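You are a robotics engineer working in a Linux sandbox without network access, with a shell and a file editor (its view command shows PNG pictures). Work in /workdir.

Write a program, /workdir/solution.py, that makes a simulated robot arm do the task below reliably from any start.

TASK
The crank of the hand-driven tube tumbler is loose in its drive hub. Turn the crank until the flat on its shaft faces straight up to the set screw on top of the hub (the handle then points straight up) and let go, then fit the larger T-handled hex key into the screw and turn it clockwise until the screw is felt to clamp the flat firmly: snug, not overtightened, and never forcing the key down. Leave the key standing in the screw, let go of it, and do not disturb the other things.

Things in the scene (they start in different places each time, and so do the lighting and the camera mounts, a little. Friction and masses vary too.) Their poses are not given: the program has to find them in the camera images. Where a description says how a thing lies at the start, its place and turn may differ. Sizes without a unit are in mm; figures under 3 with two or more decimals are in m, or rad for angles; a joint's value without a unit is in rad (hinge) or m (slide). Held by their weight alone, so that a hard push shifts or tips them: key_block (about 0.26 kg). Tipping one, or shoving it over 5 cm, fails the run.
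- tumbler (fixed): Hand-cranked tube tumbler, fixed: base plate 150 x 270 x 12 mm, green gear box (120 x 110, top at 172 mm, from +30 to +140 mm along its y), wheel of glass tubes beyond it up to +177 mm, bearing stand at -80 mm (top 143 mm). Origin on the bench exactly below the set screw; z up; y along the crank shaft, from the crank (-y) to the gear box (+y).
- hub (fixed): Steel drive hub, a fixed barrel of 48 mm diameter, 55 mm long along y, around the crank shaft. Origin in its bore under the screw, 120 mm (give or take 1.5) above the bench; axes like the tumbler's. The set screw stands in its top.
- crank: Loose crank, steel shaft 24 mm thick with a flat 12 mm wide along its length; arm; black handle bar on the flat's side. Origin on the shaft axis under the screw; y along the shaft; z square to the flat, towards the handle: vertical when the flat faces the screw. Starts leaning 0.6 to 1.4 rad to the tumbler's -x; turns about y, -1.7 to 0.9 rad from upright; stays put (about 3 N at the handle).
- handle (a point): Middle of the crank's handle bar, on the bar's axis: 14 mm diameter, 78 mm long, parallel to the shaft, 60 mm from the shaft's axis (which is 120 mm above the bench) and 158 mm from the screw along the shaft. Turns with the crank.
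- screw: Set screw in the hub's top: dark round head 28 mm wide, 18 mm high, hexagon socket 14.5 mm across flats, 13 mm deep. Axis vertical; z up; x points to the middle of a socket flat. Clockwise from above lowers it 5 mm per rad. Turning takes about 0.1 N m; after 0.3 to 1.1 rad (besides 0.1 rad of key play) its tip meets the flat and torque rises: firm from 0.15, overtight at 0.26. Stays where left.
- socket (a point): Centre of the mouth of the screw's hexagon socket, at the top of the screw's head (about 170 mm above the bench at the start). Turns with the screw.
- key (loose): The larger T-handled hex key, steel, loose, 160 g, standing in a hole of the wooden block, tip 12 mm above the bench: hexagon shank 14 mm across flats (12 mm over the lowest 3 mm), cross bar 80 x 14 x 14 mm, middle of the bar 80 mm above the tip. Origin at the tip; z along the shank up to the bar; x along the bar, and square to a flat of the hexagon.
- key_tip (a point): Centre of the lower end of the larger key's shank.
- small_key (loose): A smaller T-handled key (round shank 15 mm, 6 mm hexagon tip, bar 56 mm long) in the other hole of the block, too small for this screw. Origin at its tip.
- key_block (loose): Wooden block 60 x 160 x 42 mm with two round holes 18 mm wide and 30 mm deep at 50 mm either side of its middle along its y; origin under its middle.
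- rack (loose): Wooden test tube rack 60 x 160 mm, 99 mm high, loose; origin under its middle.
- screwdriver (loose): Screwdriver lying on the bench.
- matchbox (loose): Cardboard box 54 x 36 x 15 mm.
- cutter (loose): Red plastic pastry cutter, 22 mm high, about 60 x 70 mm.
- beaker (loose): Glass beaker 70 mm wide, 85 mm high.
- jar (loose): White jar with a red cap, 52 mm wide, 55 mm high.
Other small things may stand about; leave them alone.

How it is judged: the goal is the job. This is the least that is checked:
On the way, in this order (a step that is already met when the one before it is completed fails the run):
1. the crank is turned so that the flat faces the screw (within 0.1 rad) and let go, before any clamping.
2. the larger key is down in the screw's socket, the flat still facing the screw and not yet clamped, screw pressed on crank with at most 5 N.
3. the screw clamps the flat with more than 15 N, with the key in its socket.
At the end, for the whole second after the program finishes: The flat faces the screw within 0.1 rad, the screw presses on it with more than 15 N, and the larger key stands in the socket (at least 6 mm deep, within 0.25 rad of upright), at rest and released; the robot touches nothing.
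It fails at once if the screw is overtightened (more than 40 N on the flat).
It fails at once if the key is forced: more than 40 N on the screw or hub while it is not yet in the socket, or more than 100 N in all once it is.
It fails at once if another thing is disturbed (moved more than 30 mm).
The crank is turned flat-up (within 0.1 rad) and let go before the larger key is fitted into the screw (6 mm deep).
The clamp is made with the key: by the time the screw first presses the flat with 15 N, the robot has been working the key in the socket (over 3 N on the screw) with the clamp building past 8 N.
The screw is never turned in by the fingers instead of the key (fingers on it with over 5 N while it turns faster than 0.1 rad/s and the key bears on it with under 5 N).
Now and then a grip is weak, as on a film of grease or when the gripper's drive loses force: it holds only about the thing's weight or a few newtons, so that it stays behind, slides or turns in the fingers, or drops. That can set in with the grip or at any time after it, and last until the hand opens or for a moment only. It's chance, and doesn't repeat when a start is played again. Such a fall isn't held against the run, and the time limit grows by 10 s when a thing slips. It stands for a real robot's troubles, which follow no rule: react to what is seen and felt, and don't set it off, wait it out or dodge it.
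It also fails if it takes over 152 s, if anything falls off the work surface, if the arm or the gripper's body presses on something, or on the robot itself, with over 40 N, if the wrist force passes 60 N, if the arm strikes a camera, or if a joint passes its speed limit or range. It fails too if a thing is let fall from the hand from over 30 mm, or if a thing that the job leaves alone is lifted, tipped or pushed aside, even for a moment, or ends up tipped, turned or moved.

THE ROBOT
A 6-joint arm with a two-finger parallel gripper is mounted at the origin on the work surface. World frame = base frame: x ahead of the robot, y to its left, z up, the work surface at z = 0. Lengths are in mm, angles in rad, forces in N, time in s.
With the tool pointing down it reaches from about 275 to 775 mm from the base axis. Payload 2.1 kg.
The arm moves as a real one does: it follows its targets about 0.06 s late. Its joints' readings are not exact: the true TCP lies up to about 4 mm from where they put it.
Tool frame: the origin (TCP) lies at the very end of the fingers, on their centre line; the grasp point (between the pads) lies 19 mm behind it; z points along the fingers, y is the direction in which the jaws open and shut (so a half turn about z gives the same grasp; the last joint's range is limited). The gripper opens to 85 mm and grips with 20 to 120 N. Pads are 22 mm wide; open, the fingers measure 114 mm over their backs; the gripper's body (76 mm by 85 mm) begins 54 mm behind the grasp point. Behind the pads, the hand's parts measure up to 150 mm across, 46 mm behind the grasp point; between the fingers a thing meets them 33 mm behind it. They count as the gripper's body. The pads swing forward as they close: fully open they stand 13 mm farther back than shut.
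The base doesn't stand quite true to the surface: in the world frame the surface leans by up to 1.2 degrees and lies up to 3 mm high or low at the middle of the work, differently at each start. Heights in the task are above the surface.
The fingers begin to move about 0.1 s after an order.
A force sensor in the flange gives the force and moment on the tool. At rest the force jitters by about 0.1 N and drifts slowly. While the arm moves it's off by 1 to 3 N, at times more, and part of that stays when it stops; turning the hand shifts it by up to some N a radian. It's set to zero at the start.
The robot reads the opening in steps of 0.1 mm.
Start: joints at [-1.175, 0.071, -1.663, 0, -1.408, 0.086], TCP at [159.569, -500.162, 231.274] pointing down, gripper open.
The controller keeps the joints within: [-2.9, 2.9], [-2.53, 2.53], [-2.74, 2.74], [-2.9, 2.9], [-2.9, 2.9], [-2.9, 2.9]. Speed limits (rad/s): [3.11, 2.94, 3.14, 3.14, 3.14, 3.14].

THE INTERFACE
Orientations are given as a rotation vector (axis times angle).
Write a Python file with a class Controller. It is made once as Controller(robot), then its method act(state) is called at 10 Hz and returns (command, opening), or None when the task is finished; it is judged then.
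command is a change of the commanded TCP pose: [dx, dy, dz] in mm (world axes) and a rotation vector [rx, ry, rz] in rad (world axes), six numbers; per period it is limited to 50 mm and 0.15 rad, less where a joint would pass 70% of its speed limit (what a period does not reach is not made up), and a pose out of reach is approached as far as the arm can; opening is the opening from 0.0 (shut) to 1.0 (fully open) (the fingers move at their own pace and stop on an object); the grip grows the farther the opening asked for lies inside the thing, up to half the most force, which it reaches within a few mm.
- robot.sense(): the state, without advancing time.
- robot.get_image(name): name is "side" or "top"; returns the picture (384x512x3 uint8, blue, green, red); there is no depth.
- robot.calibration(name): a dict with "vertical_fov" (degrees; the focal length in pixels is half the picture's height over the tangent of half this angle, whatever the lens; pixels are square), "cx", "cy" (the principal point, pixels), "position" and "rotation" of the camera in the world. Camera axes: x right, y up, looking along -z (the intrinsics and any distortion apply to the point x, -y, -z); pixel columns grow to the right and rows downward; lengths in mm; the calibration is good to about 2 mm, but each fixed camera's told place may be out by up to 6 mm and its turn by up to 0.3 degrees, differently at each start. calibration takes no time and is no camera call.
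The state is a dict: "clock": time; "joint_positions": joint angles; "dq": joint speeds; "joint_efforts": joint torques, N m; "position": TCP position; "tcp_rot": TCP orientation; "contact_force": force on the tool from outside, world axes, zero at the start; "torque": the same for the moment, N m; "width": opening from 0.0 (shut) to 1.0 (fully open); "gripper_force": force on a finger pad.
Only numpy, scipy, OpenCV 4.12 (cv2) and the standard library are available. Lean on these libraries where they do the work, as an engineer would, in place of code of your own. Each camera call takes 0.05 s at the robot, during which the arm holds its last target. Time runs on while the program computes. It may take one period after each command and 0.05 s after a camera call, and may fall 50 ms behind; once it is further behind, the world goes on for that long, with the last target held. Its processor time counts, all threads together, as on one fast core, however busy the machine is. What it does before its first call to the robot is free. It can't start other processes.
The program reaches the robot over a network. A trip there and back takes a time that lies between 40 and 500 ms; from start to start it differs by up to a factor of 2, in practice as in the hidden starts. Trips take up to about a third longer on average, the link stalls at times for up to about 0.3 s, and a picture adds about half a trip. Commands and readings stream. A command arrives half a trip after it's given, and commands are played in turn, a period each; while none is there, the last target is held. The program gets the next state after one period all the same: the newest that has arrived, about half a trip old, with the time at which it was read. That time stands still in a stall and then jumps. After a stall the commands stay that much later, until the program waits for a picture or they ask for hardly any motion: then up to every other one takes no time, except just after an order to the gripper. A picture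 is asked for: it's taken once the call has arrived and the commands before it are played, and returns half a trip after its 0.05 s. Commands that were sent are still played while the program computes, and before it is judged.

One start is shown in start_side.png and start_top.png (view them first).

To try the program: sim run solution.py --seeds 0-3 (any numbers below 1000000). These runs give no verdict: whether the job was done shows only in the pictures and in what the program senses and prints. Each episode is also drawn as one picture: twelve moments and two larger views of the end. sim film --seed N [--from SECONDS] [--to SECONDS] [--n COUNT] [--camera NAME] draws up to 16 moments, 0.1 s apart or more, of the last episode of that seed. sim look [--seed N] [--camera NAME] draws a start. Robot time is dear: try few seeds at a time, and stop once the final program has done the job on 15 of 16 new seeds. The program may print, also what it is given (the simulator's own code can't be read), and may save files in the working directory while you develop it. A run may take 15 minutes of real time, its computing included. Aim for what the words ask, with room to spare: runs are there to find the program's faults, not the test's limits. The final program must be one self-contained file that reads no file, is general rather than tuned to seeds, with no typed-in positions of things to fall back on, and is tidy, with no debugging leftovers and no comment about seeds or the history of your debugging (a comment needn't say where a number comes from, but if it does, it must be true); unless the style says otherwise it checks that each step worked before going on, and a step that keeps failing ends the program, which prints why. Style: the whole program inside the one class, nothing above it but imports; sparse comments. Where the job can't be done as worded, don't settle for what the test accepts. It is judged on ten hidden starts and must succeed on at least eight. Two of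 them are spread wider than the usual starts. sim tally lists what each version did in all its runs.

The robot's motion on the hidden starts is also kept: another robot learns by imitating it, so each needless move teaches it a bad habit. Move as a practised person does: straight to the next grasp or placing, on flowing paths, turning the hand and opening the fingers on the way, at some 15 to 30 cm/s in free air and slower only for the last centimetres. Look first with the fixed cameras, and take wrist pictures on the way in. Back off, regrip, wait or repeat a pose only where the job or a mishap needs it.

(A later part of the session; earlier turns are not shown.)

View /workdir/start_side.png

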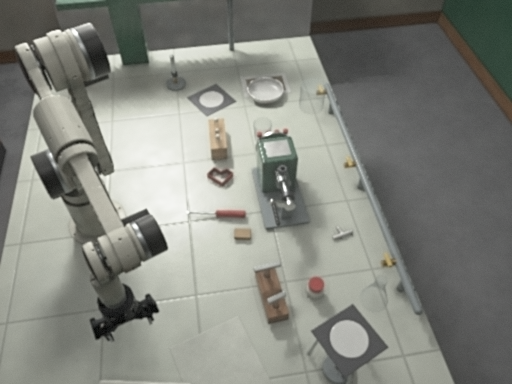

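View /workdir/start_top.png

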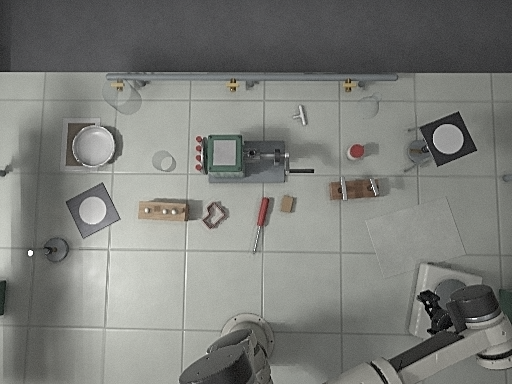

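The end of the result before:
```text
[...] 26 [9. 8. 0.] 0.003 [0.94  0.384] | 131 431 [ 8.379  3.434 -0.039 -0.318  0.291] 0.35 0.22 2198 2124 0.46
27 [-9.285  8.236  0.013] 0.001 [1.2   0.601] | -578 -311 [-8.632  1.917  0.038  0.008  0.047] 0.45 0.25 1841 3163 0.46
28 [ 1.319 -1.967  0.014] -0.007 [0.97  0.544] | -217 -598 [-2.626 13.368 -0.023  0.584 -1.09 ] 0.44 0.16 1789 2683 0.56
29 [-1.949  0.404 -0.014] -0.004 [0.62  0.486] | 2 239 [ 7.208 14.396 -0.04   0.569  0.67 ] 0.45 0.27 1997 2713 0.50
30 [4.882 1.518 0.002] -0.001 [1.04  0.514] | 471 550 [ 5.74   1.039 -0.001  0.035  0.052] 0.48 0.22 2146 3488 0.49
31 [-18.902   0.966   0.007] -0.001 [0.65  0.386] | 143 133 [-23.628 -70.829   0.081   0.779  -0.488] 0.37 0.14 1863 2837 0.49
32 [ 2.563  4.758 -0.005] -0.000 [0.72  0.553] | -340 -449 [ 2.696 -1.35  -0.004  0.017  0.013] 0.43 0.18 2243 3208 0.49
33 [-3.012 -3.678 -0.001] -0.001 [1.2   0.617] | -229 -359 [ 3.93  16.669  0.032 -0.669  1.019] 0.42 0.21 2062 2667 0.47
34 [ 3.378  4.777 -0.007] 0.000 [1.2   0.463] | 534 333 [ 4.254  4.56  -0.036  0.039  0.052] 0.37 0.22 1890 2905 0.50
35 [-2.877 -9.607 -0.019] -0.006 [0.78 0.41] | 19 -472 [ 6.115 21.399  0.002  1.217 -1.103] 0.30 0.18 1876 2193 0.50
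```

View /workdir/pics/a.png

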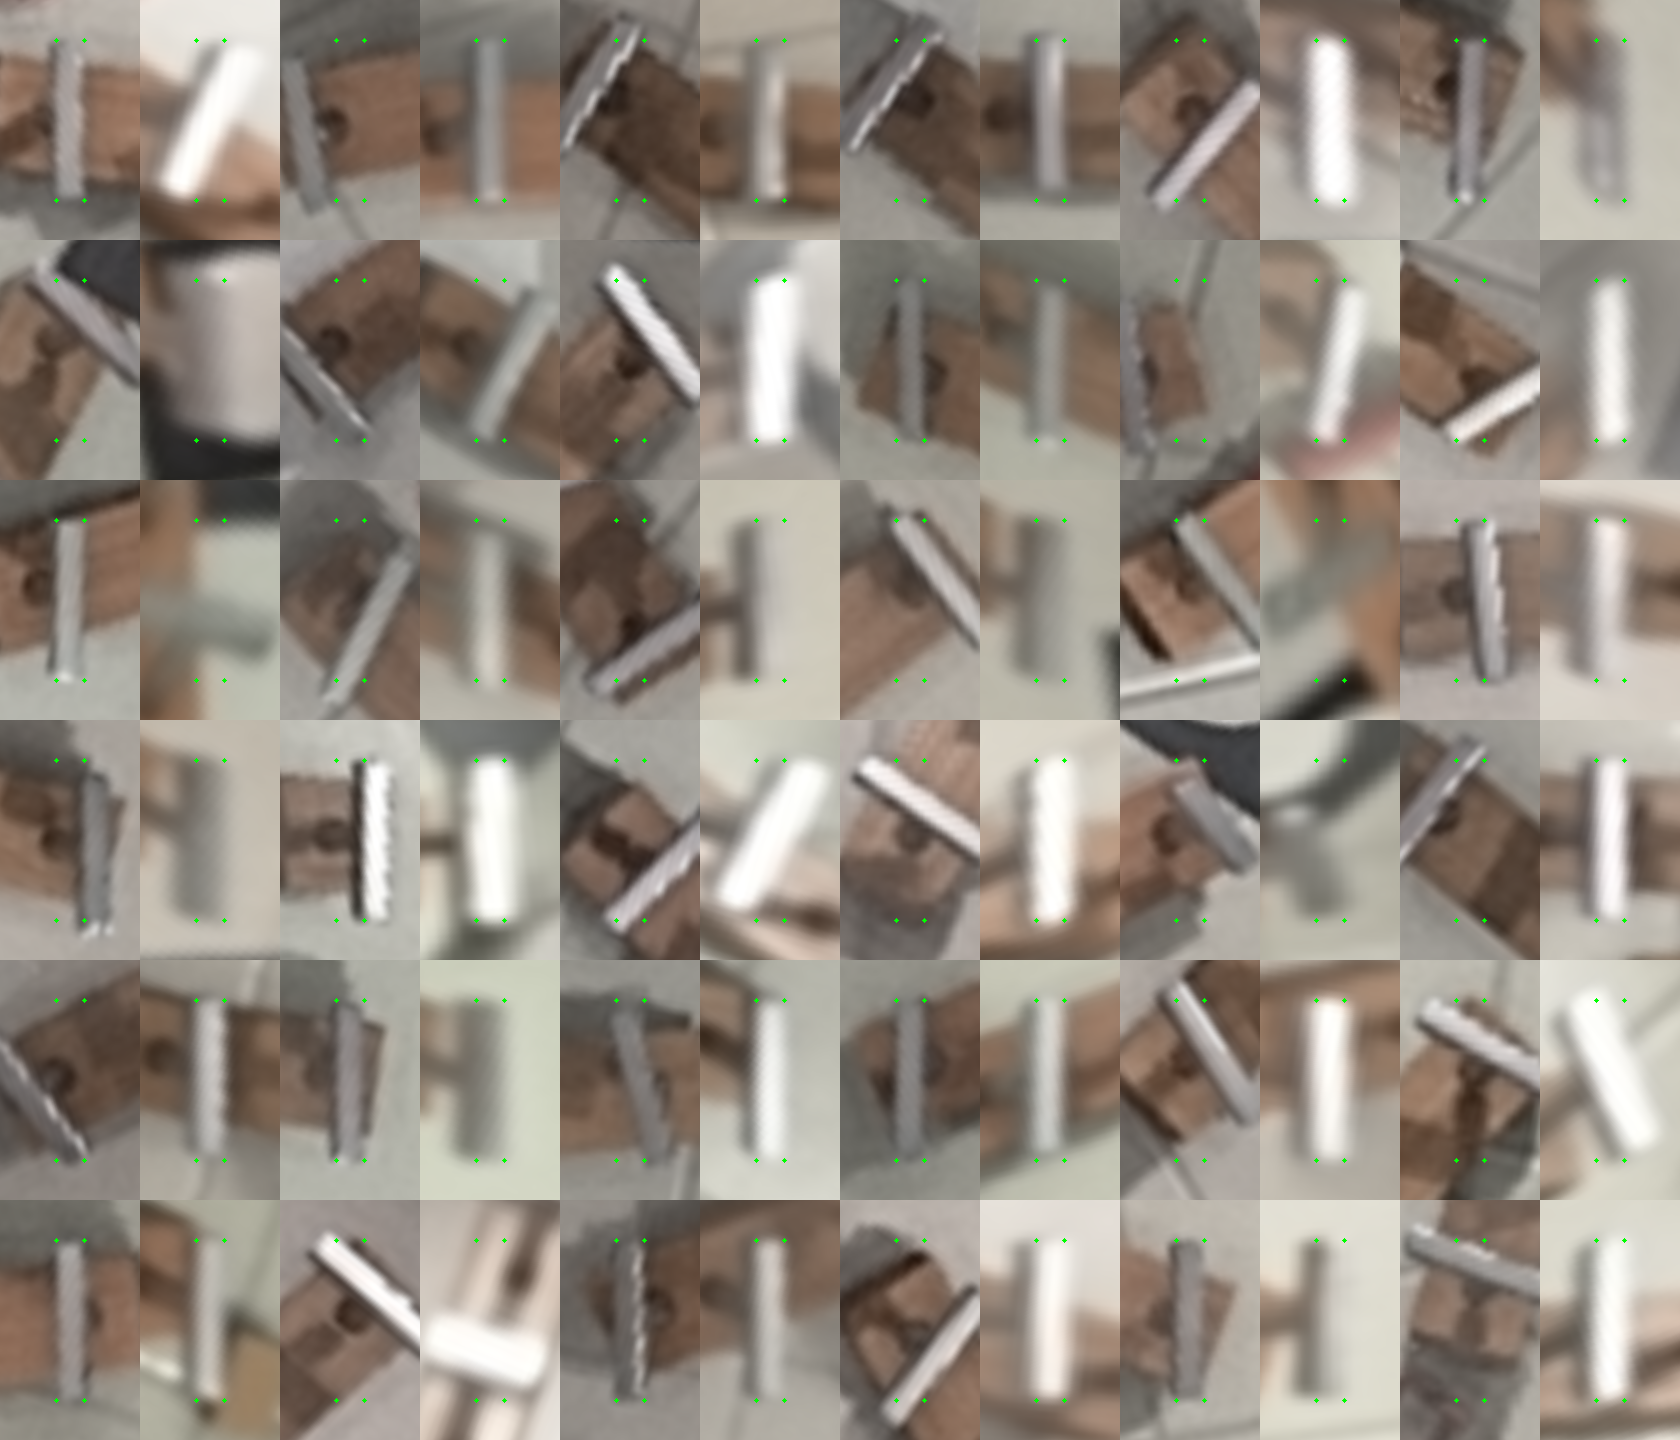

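```bash
cd /workdir; python3 - <<'E'
s=open('vis.py').read()
a=s.index("    def across");b=s.index("    @staticmethod\n    def refine")
s=s[:a]+'''    def across(self, view, centre, yaw, half, z):
        """Colours just outside and just inside the sides (+x, -x, +y, -y) of level rectangles."""
        t, one = np.linspace(-0.94, 0.94, 20), np.ones(20)
        rim = np.stack([[one, -one, t, t], [t, t, one, -one]], -1) * half
        out = np.array([[2, 0], [-2, 0], [0, 2], [0, -2]])[:, None]
        return [view(q @ self.rot(yaw).T + centre[..., None, None, :], z) for q in (rim + out, rim - out)]

    def outline(self, view, centre, yaw, half, z):
        outside, inside = self.across(view, centre, yaw, half, z)
        return np.sqrt(np.linalg.norm(outside - inside, axis=-1) + 3).mean(-1)

'''+s[b:]
s=s.replace("np.log(self.across(top, centre, yaw, (7, 38), 120 + 60 * np.cos(lean)).mean(-1).clip(0) + 40)","np.log(np.mean(self.across(top, centre, yaw, (7, 38), 120 + 60 * np.cos(lean)), -1).clip(0) + 40)")
s=s[:s.index("    def fit_block")]+'''    def block_edges(self, view, centre, yaw):
        towards = (view.eye[:2] - centre.reshape(-1, 2).mean(0)) @ self.rot(yaw)
        heights = np.where(np.repeat(towards, 2) * [1, -1, 1, -1] > [30, 30, 80, 80], 2.0, 41.0)[:, None]
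        outside, inside = map(self.brown, self.across(view, centre, yaw, (30, 80), heights))
        return (inside - outside).mean(-1) @ [1500, 1500, 750, 750]

    def bar_edges(self, view, centre, yaw, length):
        outside, inside = self.across(view, centre, yaw, (length / 2, 6), 98)
        step = inside[..., 0] - outside[..., 0]
        edge = np.sqrt(np.maximum(step, -0.4 * step) + 3) * (1 - self.brown(inside))
        sides = edge.mean(-1)
        return 20 * sides[..., :2].sum(-1) + 2 * length * np.sqrt(sides[..., 2:].prod(-1))

    def keys_score(self, view, centre, yaw, turns, lengths):
        return self.block_edges(view, centre, yaw) + sum(
            self.bar_edges(view, centre + self.rot(yaw) @ [0, hole], turn, length)
            for hole, turn, length in zip((-50, 50), turns, lengths))

    def find_key(self, top, side):
        places = self.grid(np.arange(150, 800, 4), np.arange(-600, 600, 4))
        tint=self.brown(top(places, 42))
        s, centre, yaw = self.match(tint, places, np.arange(-1.57, 1.57, 0.1), (30, 80), (45, 95))
        *centre, yaw = self.refine(lambda p: self.block_edges(top, p[:2], p[2]), [*centre, yaw], [3, 3, 0.05])
        along = self.rot(yaw)[:, 1]
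        centres = centre + np.outer(np.arange(-28, 29, 2), along)
        turns = yaw + np.arange(-1.2, 1.21, 0.08)
        bars = np.array([[self.bar_edges(top, centres + hole * along, a, 56) for a in turns] for hole in (-50, 50)])
        best = (bars.max(1).sum(0) + self.block_edges(top, centres, yaw)).argmax()
        start = [*centres[best], yaw, *turns[bars[..., best].argmax(1)]]
        shifts = self.grid(np.arange(-18, 19, 3), np.arange(-27, 28, 3)).reshape(-1, 2)
        a,b=[],[]
        for lengths in ((80, 56), (56, 80)):
            p = self.refine(lambda p: self.keys_score(top, p[:2], p[2], p[3:], lengths), start, [2, 2, 0.02, 0.06, 0.06])
            seen = p[:2] + shifts[self.keys_score(side, p[:2] + shifts, p[2], p[3:], lengths).argmax()]
            seen = self.refine(lambda c: self.keys_score(side, c, p[2], p[3:], lengths), seen, [2, 2])
            a.append((self.keys_score(top, p[:2], p[2], p[3:], lengths),p))
            b.append((self.keys_score(side, seen, p[2], p[3:], lengths),np.r_[seen,p[2:]]))
        return a,b,(s,0,0)
'''
open('vis.py','w').write(s)
E
python3 t2.py
cat > t3.py <<'E'
from t1 import *
ims=[]
for i in range(12):
    v=Vis();v.robot=Rb(load(i));top=v.look('top');side=v.look('side')
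    g=v.grid(np.arange(-130,130,.8),np.arange(-130,130,.8))
    ims+=[top(g,10),side(g,10)]
cv2.imwrite('pics/b.png',grid(ims,6).clip(0,255).astype('u1'))
E
python3 t3.py
```

View /workdir/pics/a.png

View /workdir/pics/b.png

```text
0 [-10.902   4.922   0.011] -0.001 [1.    0.565] | -244 -385 [-11.735   4.484   0.      0.      0.   ] 0.47 0.00 0 2799 0.34
1 [  3.59  -13.949  -0.002] 0.006 [0.91  0.553] | -158 -205 [  5.546 -11.991   0.      0.      0.   ] 0.46 0.00 0 2376 0.33
2 [-1.712  6.334  0.043] -0.016 [0.66  0.385] | -210 -161 [0.804 1.4   0.    0.    0.   ] 0.43 0.00 0 2757 0.32
3 [ 1.245 -7.619 -0.017] -0.019 [1.2   0.461] | -152 -193 [ 0.441 -3.352  0.     0.     0.   ] 0.40 0.00 0 2616 0.33
4 [-2.217  4.638  0.026] -0.004 [0.7  0.46] | -553 -389 [-4.435  5.468  0.     0.     0.   ] 0.39 0.00 0 3227 0.32
5 [0.836 9.05  0.014] 0.013 [1.32  0.392] | 268 125 [-3.312  9.094  0.     0.     0.   ] 0.34 0.00 0 2502 0.33
6 [5.125 9.85  0.003] -0.015 [0.86  0.445] | 232 274 [ 7.906 11.531  0.     0.     0.   ] 0.42 0.00 0 2531 0.33
7 [-4.062 10.233  0.019] -0.003 [0.75  0.546] | -169 -166 [-4.354 -0.16   0.     0.     0.   ] 0.46 0.00 0 2368 0.32
8 [-4.344 -5.486  0.016] 0.002 [1.27  0.472] | 693 482 [-4.15  -8.922  0.     0.     0.   ] 0.38 0.00 0 3750 0.33
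9 [-19.369  34.475  -0.003] 0.005 [1.26  0.475] | -114 -116 [-11.075   4.068   0.      0.      0.   ] 0.44 0.00 0 2287 0.35
10 [-4.506 16.332  0.027] -0.004 [1.04  0.467] | 159 342 [-0.788 12.635  0.     0.     0.   ] 0.37 0.00 0 2241 0.35
11 [ 1.115 16.403  0.017] -0.005 [1.01  0.437] | 538 429 [5.324 1.904 0.    0.    0.   ] 0.47 0.00 0 3661 0.34
12 [-10.192   4.462   0.021] 0.002 [0.99  0.557] | -379 -86 [-7.836 -6.28   0.     0.     0.   ] 0.50 0.00 0 3167 0.32
13 [-13.064   9.752   0.042] -0.002 [0.64  0.393] | -371 -120 [-11.076   1.319   0.      0.      0.   ] 0.30 0.00 0 2680 0.30
14 [ 0.03  -8.794 -0.005] -0.012 [1.02  0.467] | 278 125 [  1.297 -12.238   0.      0.      0.   ] 0.39 0.00 0 2836 0.29
15 [-3.152  0.206 -0.   ] -0.004 [1.06  0.287] | 367 170 [-1.137 -1.812  0.     0.     0.   ] 0.32 0.00 0 2850 0.30
16 [ 4.062  5.316 -0.001] -0.013 [1.36  0.463] | -402 -32 [2.963 0.334 0.    0.    0.   ] 0.48 0.00 0 3070 0.32
17 [ 2.562 -1.023  0.006] 0.004 [0.81  0.479] | -396 -139 [ 1.939 -2.923  0.     0.     0.   ] 0.26 0.00 0 2923 0.33
18 [ 0.168 15.247  0.006] -0.000 [0.99  0.333] | 245 145 [-2.93  12.185  0.     0.     0.   ] 0.39 0.00 0 2115 0.34
19 [-1.204  3.68  -0.003] -0.006 [1.02  0.477] | 448 527 [-2.021  1.15   0.     0.     0.   ] 0.36 0.00 0 3403 0.34
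20 [-0.83   0.768  0.009] -0.000 [0.84  0.423] | -511 -471 [ 0.403 -9.099  0.     0.     0.   ] 0.42 0.00 0 3789 0.33
21 [-11.676  -9.496  -0.   ] 0.007 [0.61  0.405] | -547 -337 [-10.34  -14.329   0.      0.      0.   ] 0.29 0.00 0 3170 0.36
22 [-4.956  5.371 -0.018] -0.014 [1.43  0.533] | -187 -107 [-6.877  0.823  0.     0.     0.   ] 0.49 0.00 0 2340 0.34
23 [-11.58    6.434   0.008] -0.006 [0.85  0.586] | -212 -327 [-7.586  2.948  0.     0.     0.   ] 0.40 0.00 0 2816 0.35
24 [ 3.091 -8.124 -0.051] -0.010 [0.84  0.439] | -160 -303 [  4.081 -20.512   0.      0.      0.   ] 0.36 0.00 0 2247 0.35
25 [9.812 6.39  0.009] -0.003 [1.18  0.362] | 164 182 [ 8.341 11.716  0.     0.     0.   ] 0.35 0.00 0 2276 0.33
26 [ 8.586  7.676 -0.005] 0.004 [0.95  0.384] | 151 371 [ 9.137 -1.996  0.     0.     0.   ] 0.35 0.00 0 1991 0.37
27 [-9.214  8.228  0.013] 0.004 [1.2 0.6] | -124 -185 [-11.019   3.059   0.      0.      0.   ] 0.45 0.00 0 2512 0.36
28 [ 1.183 -2.213  0.008] -0.003 [0.98  0.544] | -372 -401 [ 2.715 -5.282  0.     0.     0.   ] 0.44 0.00 0 3441 0.38
29 [-2.093  0.738 -0.012] -0.004 [0.61  0.487] | 266 346 [-3.336  0.203  0.     0.     0.   ] 0.45 0.00 0 2960 0.35
30 [4.584 1.906 0.009] 0.004 [1.04  0.512] | 336 413 [6.085 1.337 0.    0.    0.   ] 0.48 0.00 0 2672 0.35
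31 [-18.611   0.789  -0.004] -0.002 [0.66  0.386] | 611 306 [-18.955  -6.258   0.      0.      0.   ] 0.37 0.00 0 3583 0.38
32 [2.131 3.011 0.037] 0.002 [0.73  0.555] | -168 -302 [ 3.051 -1.638  0.     0.     0.   ] 0.43 0.00 0 2291 0.35
33 [-2.92  -3.926 -0.008] -0.002 [1.22  0.617] | -438 -227 [-3.576 -4.874  0.     0.     0.   ] 0.42 0.00 0 3433 0.36
34 [ 3.477  4.852 -0.018] -0.000 [1.2   0.464] | 226 199 [3.096 5.753 0.    0.    0.   ] 0.37 0.00 0 2019 0.31
35 [-2.87  -9.712 -0.017] -0.002 [0.77  0.408] | -262 -354 [-3.885 -6.374  0.     0.     0.   ] 0.30 0.00 0 2691 0.30
```

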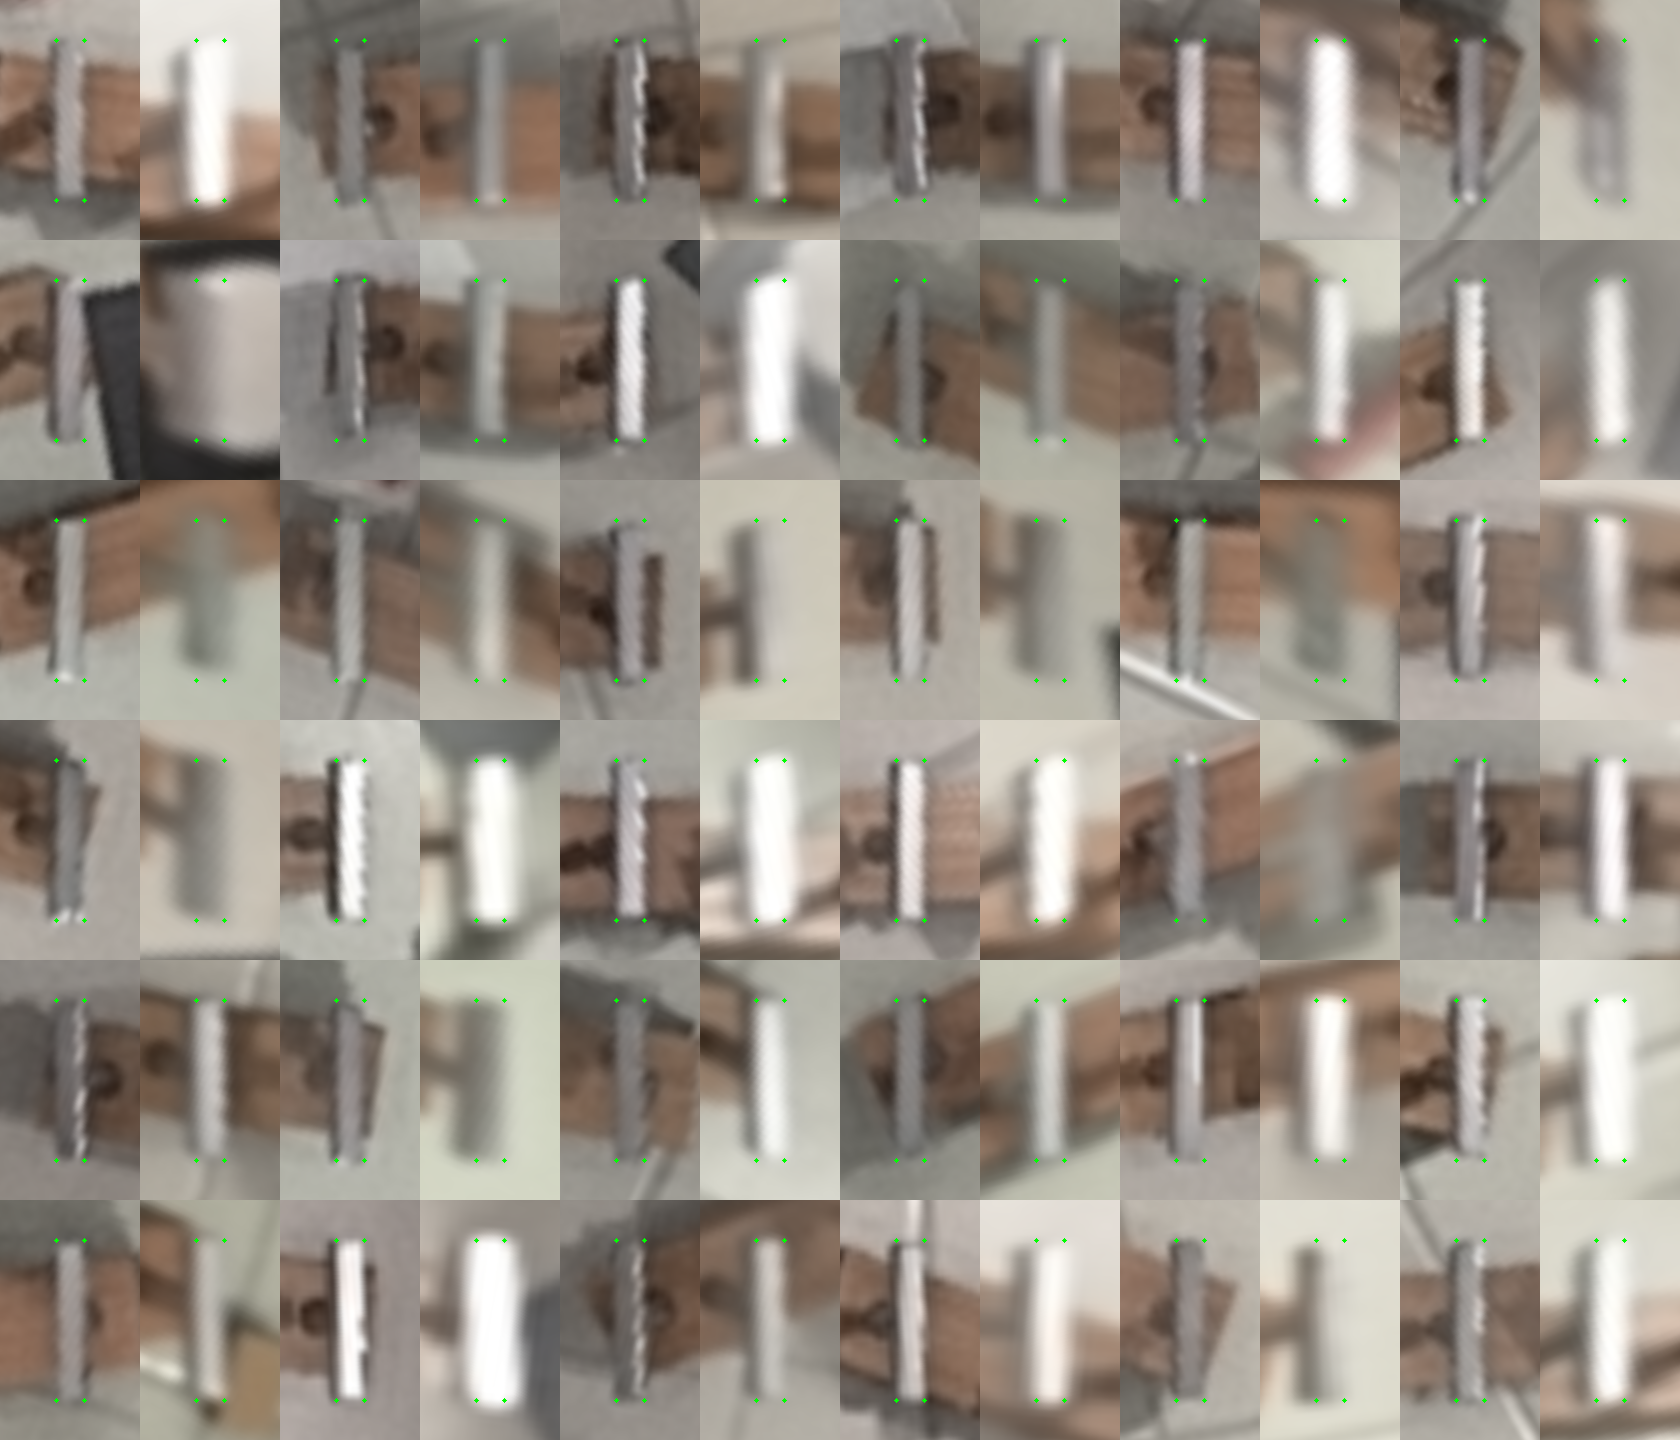

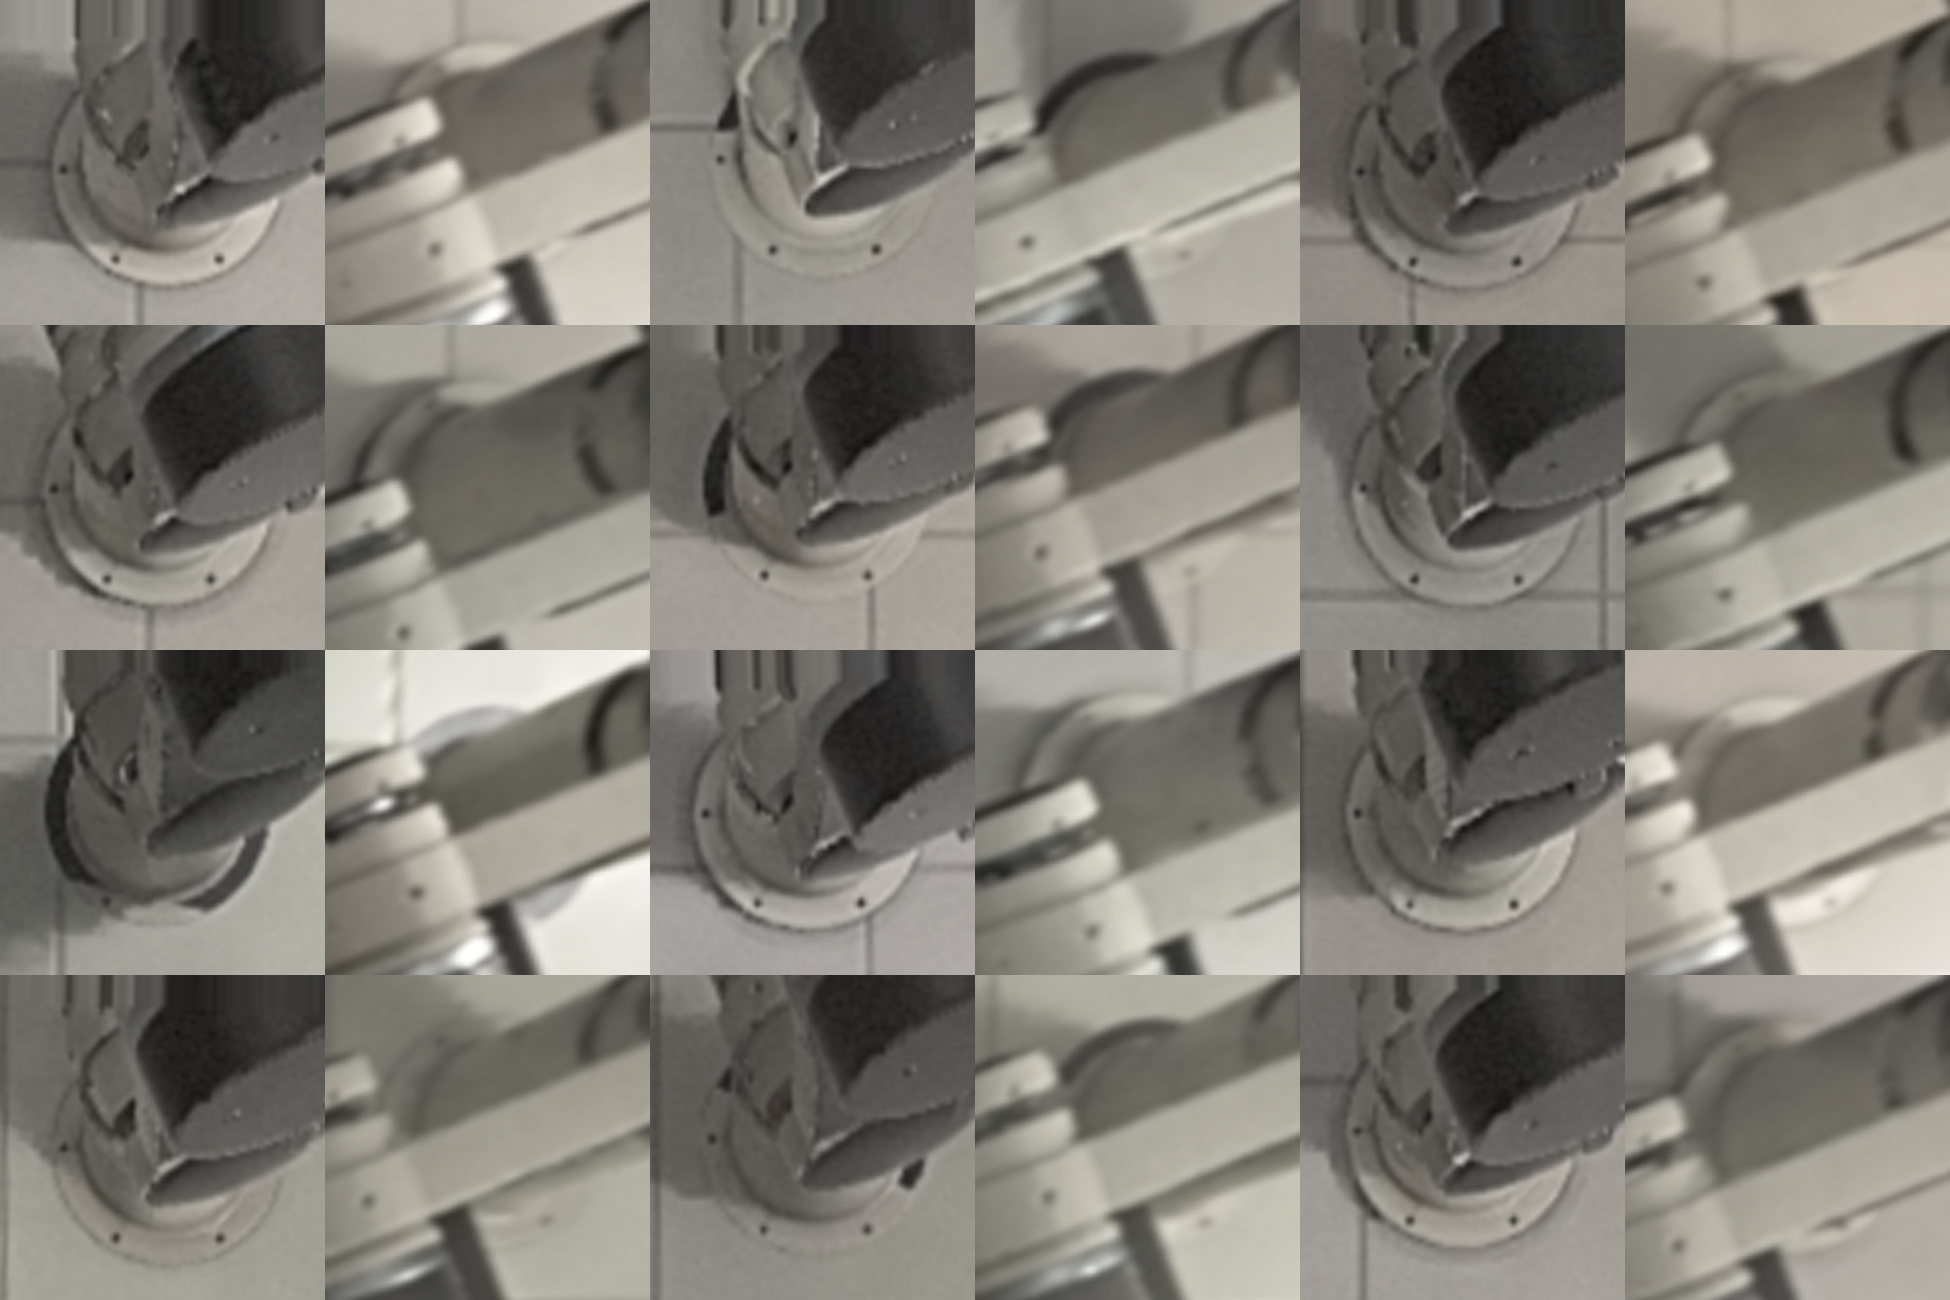

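```bash
cd /workdir; python3 - <<'E'
s=open('vis.py').read()
a=s.index("    def fit_plate");b=s.index("    def handle_contrast")
s=s[:a]+'''    def find_base(self, top):
        """Where the robot's base appears, going by its bolt holes; None if they cannot be made out."""
        shifts = self.grid(np.arange(-16, 16, 0.5), np.arange(-16, 16, 0.5))
        ring = [6.5 * self.rot(a)[0] for a in np.arange(8) * np.pi / 4]
        depths = []
        for angle in np.radians([30, -30, -90]):
            hole = shifts + 83 * self.rot(angle)[:, 0]
            around = np.min([top(hole + r, 3).mean(-1) for r in ring], 0)
            depths.append(np.clip(1 - top(hole, 3).mean(-1) / (around + 1), 0, 1))
        best = np.unravel_index(np.sqrt(depths).sum(0).argmax(), shifts.shape[:2])
        self.dbg=np.array(depths)[:,best[0],best[1]]
        return shifts[best] if np.median(depths, 0)[best] > 0.1 else None

    def find_tumbler(self, top, side):
        """The plate on the gear box as each camera sees it, and the tumbler's yaw."""
        places = self.grid(np.arange(250, 950, 4), np.arange(-550, 550, 4))
        score, centre, yaw = self.match(-self.green(top(places, 172)), places,
                                        np.arange(-0.75, 0.8, 0.125), (40, 35), (58, 53))

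        def plate(view, centre, yaw):
            return np.log(self.outline(view, centre, yaw, (39.6, 34.7), 172)).sum(-1)

        p = self.refine(lambda p: plate(top, p[:2], p[2]), [*centre, yaw], [2, 2, 0.05])
        nearby = p[:2] + self.grid(np.arange(-21, 22, 3), np.arange(-27, 28, 3)).reshape(-1, 2)
        seen = self.refine(lambda c: plate(side, c, p[2]), nearby[plate(side, nearby, p[2]).argmax()], [2, 2])
        return p[:2], seen, p[2]

'''+s[b:]
a=s.index("        a,b=[],[]")
s=s[:a]+'''        fits = []
        for k, lengths in enumerate(((80, 56), (56, 80))):
            def score(view, centre, p):
                return self.keys_score(view, centre, p[2], p[3:], lengths)
            p = self.refine(lambda p: score(top, p[:2], p), start, [2, 2, 0.02, 0.06, 0.06])
            seen = self.refine(lambda c: score(side, c, p), p[:2] + shifts[score(side, p[:2] + shifts, p).argmax()], [2, 2])
            hole = self.rot(p[2]) @ [0, 100 * k - 50]
            fits.append((score(top, p[:2], p) + score(side, seen, p), p[:2] + hole, seen + hole, p[3 + k]))
        return max(fits, key=lambda f: f[0])[1:]

    # Errors estimated: top camera's place and turn, side camera's, bench height and lean, arm offset.

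    def bench_row(self, xy):
        return np.r_[np.zeros(12), 1, xy[0] - 520, xy[1], np.zeros(3)]

    def shift_rows(self, camera, xy, z, on_bench=True):
        """How the errors shift the apparent place of a point."""
        ray = np.r_[xy, z] - self.eyes[camera]
        rows = np.zeros((3, 18))
        rows[:, 6 * camera:6 * camera + 6] = np.c_[np.eye(3), np.cross(np.eye(3), ray).T]
        rows[2] += on_bench * self.bench_row(xy)
        return np.c_[np.eye(2), -ray[:2] / ray[2]] @ rows

    def place_rows(self, xy, z):
        rows = np.vstack([-self.shift_rows(0, xy, z), self.bench_row(xy)])
        rows[:, 15:] = np.eye(3)
        return rows

    def place(self, xy, z):
        """Arm coordinates of a point seen at xy by the top camera, z above the bench."""
        return np.r_[xy, z] + self.place_rows(xy, z) @ self.errors

    def learn(self, rows, values, sigma):
        miss = values - rows @ self.errors
        spread = rows @ self.cov @ rows.T + np.diag(np.square(sigma))
        if miss @ np.linalg.solve(spread, miss) < 16:
            gain = self.cov @ rows.T @ np.linalg.inv(spread)
            self.errors = self.errors + gain @ miss
            self.cov = self.cov - gain @ rows @ self.cov

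    def survey(self):
        top, side = self.look("top"), self.look("side")
        self.eyes = top.eye, side.eye
        self.errors = np.zeros(18)
        self.cov = np.diag(np.square(([3.3] * 3 + [0.0022] * 3) * 2 + [1.7, 0.01, 0.01] + [1.5] * 3))
        base = self.find_base(top)
        self.base=base
        if base is not None:
            self.learn(self.shift_rows(0, [50, -20], 3, on_bench=False), base, [0.8, 0.6])
        plate, plate_side, self.heading = self.find_tumbler(top, side)
        self.key_xy, key_side, self.key_yaw = self.find_key(top, side)
        for xy, seen, z in ((self.key_xy, key_side, 98), (plate, plate_side, 172)):
            self.learn(self.shift_rows(1, xy, z) - self.shift_rows(0, xy, z), seen - xy, [1.2, 2.5])
        self.screw_xy = plate + self.rot(self.heading) @ [0, -85]
        self.top=top
        return self.find_lean(top, self.screw_xy, self.heading)[0]
'''
open('vis.py','w').write(s)
E
cat > t2.py <<'E'
from t1 import *
B=[];X=[]
for i in range(36):
    v=Vis();v.robot=Rb(load(i));L=v.survey()
    if v.base is not None:B.append(v.base)
    r=v.place_rows(v.screw_xy,172)
    X.append(np.r_[r@v.errors,v.place_rows(v.key_xy,98)@v.errors])
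    print(i,v.base,v.dbg,X[-1].round(1),v.errors[12:15],np.sqrt(np.diag(r@v.cov@r.T)))
print(np.mean(B,0),np.std(B,0),np.mean(X,0),np.std(X,0))
E
python3 t2.py
```

```text
0 [3.5 3.5] [0.566 0.473 0.481] [-4.1 -2.6  0.6 -3.9 -3.1  0.5] [0.4   0.001 0.001] [2.412 2.131 2.807]
1 [-4.5  9. ] [0.594 0.554 0.502] [ 3.7 -8.  -0.4  4.1 -8.3  0.2] [-0.25  -0.001 -0.001] [2.243 1.981 2.534]
2 [5.5 1.5] [0.621 0.597 0.472] [-5.7 -0.1  2.  -4.1 -1.3 -2.3] [0.441 0.004 0.006] [2.386 2.11  2.73 ]
3 [-0.5 -3.5] [0.571 0.54  0.45 ] [ 0.7  3.   0.2  0.4  2.4 -2.2] [-0.358  0.001  0.004] [2.174 1.949 2.435]
4 [-4.  3.] [0.511 0.576 0.   ] [ 3.1 -2.1  0.3  3.  -3.1  0.9] [0.284 0.    0.002] [2.253 2.078 2.625]
5 [-1.   3.5] [0.518 0.585 0.38 ] [ 1.2 -2.2  0.7  0.6 -2.5  0.7] [0.341 0.002 0.001] [2.29  2.051 2.606]
6 None [0.029 0.276 0.   ] [1.8 2.6 0.3 2.5 2.3 1.2] [ 0.381 -0.     0.002] [3.492 3.844 2.265]
7 [-1.5 -2.5] [0.685 0.509 0.547] [ 1.3  2.2 -0.1  1.4  0.5 -5.3] [0.171 0.003 0.011] [2.109 1.861 2.284]
8 [-1. -1.] [0.603 0.394 0.467] [ 0.3  0.9 -0.1  0.6  1.1 -1.6] [-0.258  0.001 -0.003] [2.164 1.961 2.428]
9 [6.5 4. ] [0.543 0.558 0.45 ] [-6.2 -3.4  0.2 -5.9 -3.2  2.1] [ 0.421 -0.002 -0.004] [2.461 2.106 2.942]
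10 [-1.  2.] [0.474 0.463 0.417] [-1.1 -0.5  1.6  0.4 -0.5  0.7] [0.988 0.003 0.001] [2.371 2.137 2.838]
11 [-7.5 -1. ] [0.558 0.526 0.394] [6.3 0.9 0.1 6.6 0.6 0.2] [ 0.035 -0.     0.   ] [2.136 1.958 2.381]
12 [1.  5.5] [0.555 0.608 0.525] [-2.7 -4.7  1.2 -2.2 -5.3 -1. ] [ 0.551  0.009 -0.002] [2.238 2.039 2.612]
13 [3. 3.] [0.432 0.425 0.439] [-4.5 -2.   1.9 -3.8 -2.7 -0.7] [ 0.612  0.009 -0.001] [2.219 2.043 2.55 ]
14 [-3.5  4. ] [0.537 0.516 0.342] [ 2.6 -3.6 -0.1  2.8 -3.8 -1.2] [-0.2    0.003 -0.003] [2.176 1.995 2.425]
15 [-2.  3.] [0.572 0.45  0.325] [ 0.7 -2.9  0.6  1.1 -3.4  0.4] [0.245 0.002 0.001] [2.178 2.059 2.662]
16 [-4.5 -3.5] [0.485 0.502 0.405] [ 3.8  3.4  0.6  4.   4.1 -1.8] [ 0.053  0.004 -0.005] [2.21  2.003 2.48 ]
17 [-7.5  6.5] [0.517 0.341 0.34 ] [ 5.8 -5.5  0.4  5.9 -6.4  0. ] [ 0.205  0.002 -0.   ] [2.185 1.994 2.429]
18 [2.5 3.5] [0.555 0.532 0.408] [-2.  -2.4  0.9 -2.7 -2.4 -0.5] [ 0.748  0.004 -0.001] [2.063 1.908 2.263]
19 [4.5 4.5] [0.538 0.44  0.356] [-4.1 -3.8  0.9 -4.2 -4.1  0.2] [ 0.282  0.003 -0.   ] [2.424 2.164 2.994]
20 [-3.5 -5. ] [0.547 0.427 0.354] [ 1.8  4.7  1.9  2.6  5.4 -4.2] [-0.19   0.01  -0.008] [2.255 2.065 2.589]
21 None [0.198 0.027 0.   ] [-4.5 -2.  -0.  -4.2 -2.1 -1.8] [-0.227  0.001 -0.005] [3.576 3.863 2.531]
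22 [-3. -1.] [0.591 0.482 0.414] [ 1.8  1.4  0.5  1.9  1.4 -0.6] [ 0.146  0.004 -0.002] [2.381 2.142 2.894]
23 [-1. -1.] [0.491 0.532 0.407] [-1.2  1.8  0.9  0.2  1.9 -0.7] [0.375 0.004 0.002] [2.311 2.018 2.719]
24 [-6.   7.5] [0.52  0.544 0.541] [ 5.5 -6.8 -1.   6.2 -9.2 -6. ] [-0.601  0.002  0.013] [2.029 1.832 2.233]
25 [-4.5 -1.5] [0.493 0.436 0.441] [ 5.   1.3 -0.7  4.5  1.4  1.7] [ 0.168 -0.003  0.004] [2.215 2.041 2.614]
26 [-7.   3.5] [0.47  0.563 0.393] [ 5.5 -2.5  2.1  6.5 -3.  -1.7] [0.258 0.008 0.007] [2.379 2.09  2.784]
27 [ 3.5 -4. ] [0.582 0.346 0.377] [-3.2  3.   0.9 -3.5  3.  -1.8] [0.037 0.002 0.006] [2.212 1.99  2.492]
28 [-4.   3.5] [0.594 0.303 0.317] [ 2.8 -3.2  0.3  3.1 -3.5 -0.4] [ 0.131  0.002 -0.002] [2.149 1.969 2.357]
29 [-0.5 -0.5] [0.539 0.523 0.328] [ 0.3  0.6 -0.   0.3  0.6 -0.2] [-0.029  0.    -0.001] [2.229 2.021 2.51 ]
30 [-4.  -2.5] [0.577 0.513 0.607] [ 3.3  2.5  0.1  3.6  2.6 -0.2] [-0.014  0.     0.001] [2.375 2.072 2.686]
31 [7. 2.] [0.655 0.532 0.475] [-7.8 -1.4  1.  -7.4 -1.4 -1.8] [ 0.212  0.008 -0.003] [2.301 2.085 2.714]
32 [-4.   9.5] [0.55  0.613 0.554] [ 3.1 -8.   0.6  4.  -8.4 -0.4] [0.525 0.001 0.003] [2.124 1.893 2.31 ]
33 [-3.  2.] [0.536 0.505 0.542] [ 2.1 -1.6 -0.1  2.2 -1.9 -0.4] [-0.111  0.    -0.001] [2.099 1.927 2.315]
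34 [-1.5 -4.5] [0.448 0.261 0.235] [ 1.7  4.  -0.1  1.6  4.3  0.1] [ 0.006 -0.001  0.   ] [2.3   2.098 2.691]
35 [-2.5  0.5] [0.473 0.579 0.4  ] [ 1.1 -0.8 -1.1  1.4 -1.2  0.2] [-0.21  -0.005  0.   ] [2.357 2.119 2.75 ]
[-1.353  1.574] [3.851 3.74 ] [ 0.502 -1.047  0.478  0.826 -1.375 -0.762] [3.628 3.254 0.767 3.614 3.553 1.704]
```

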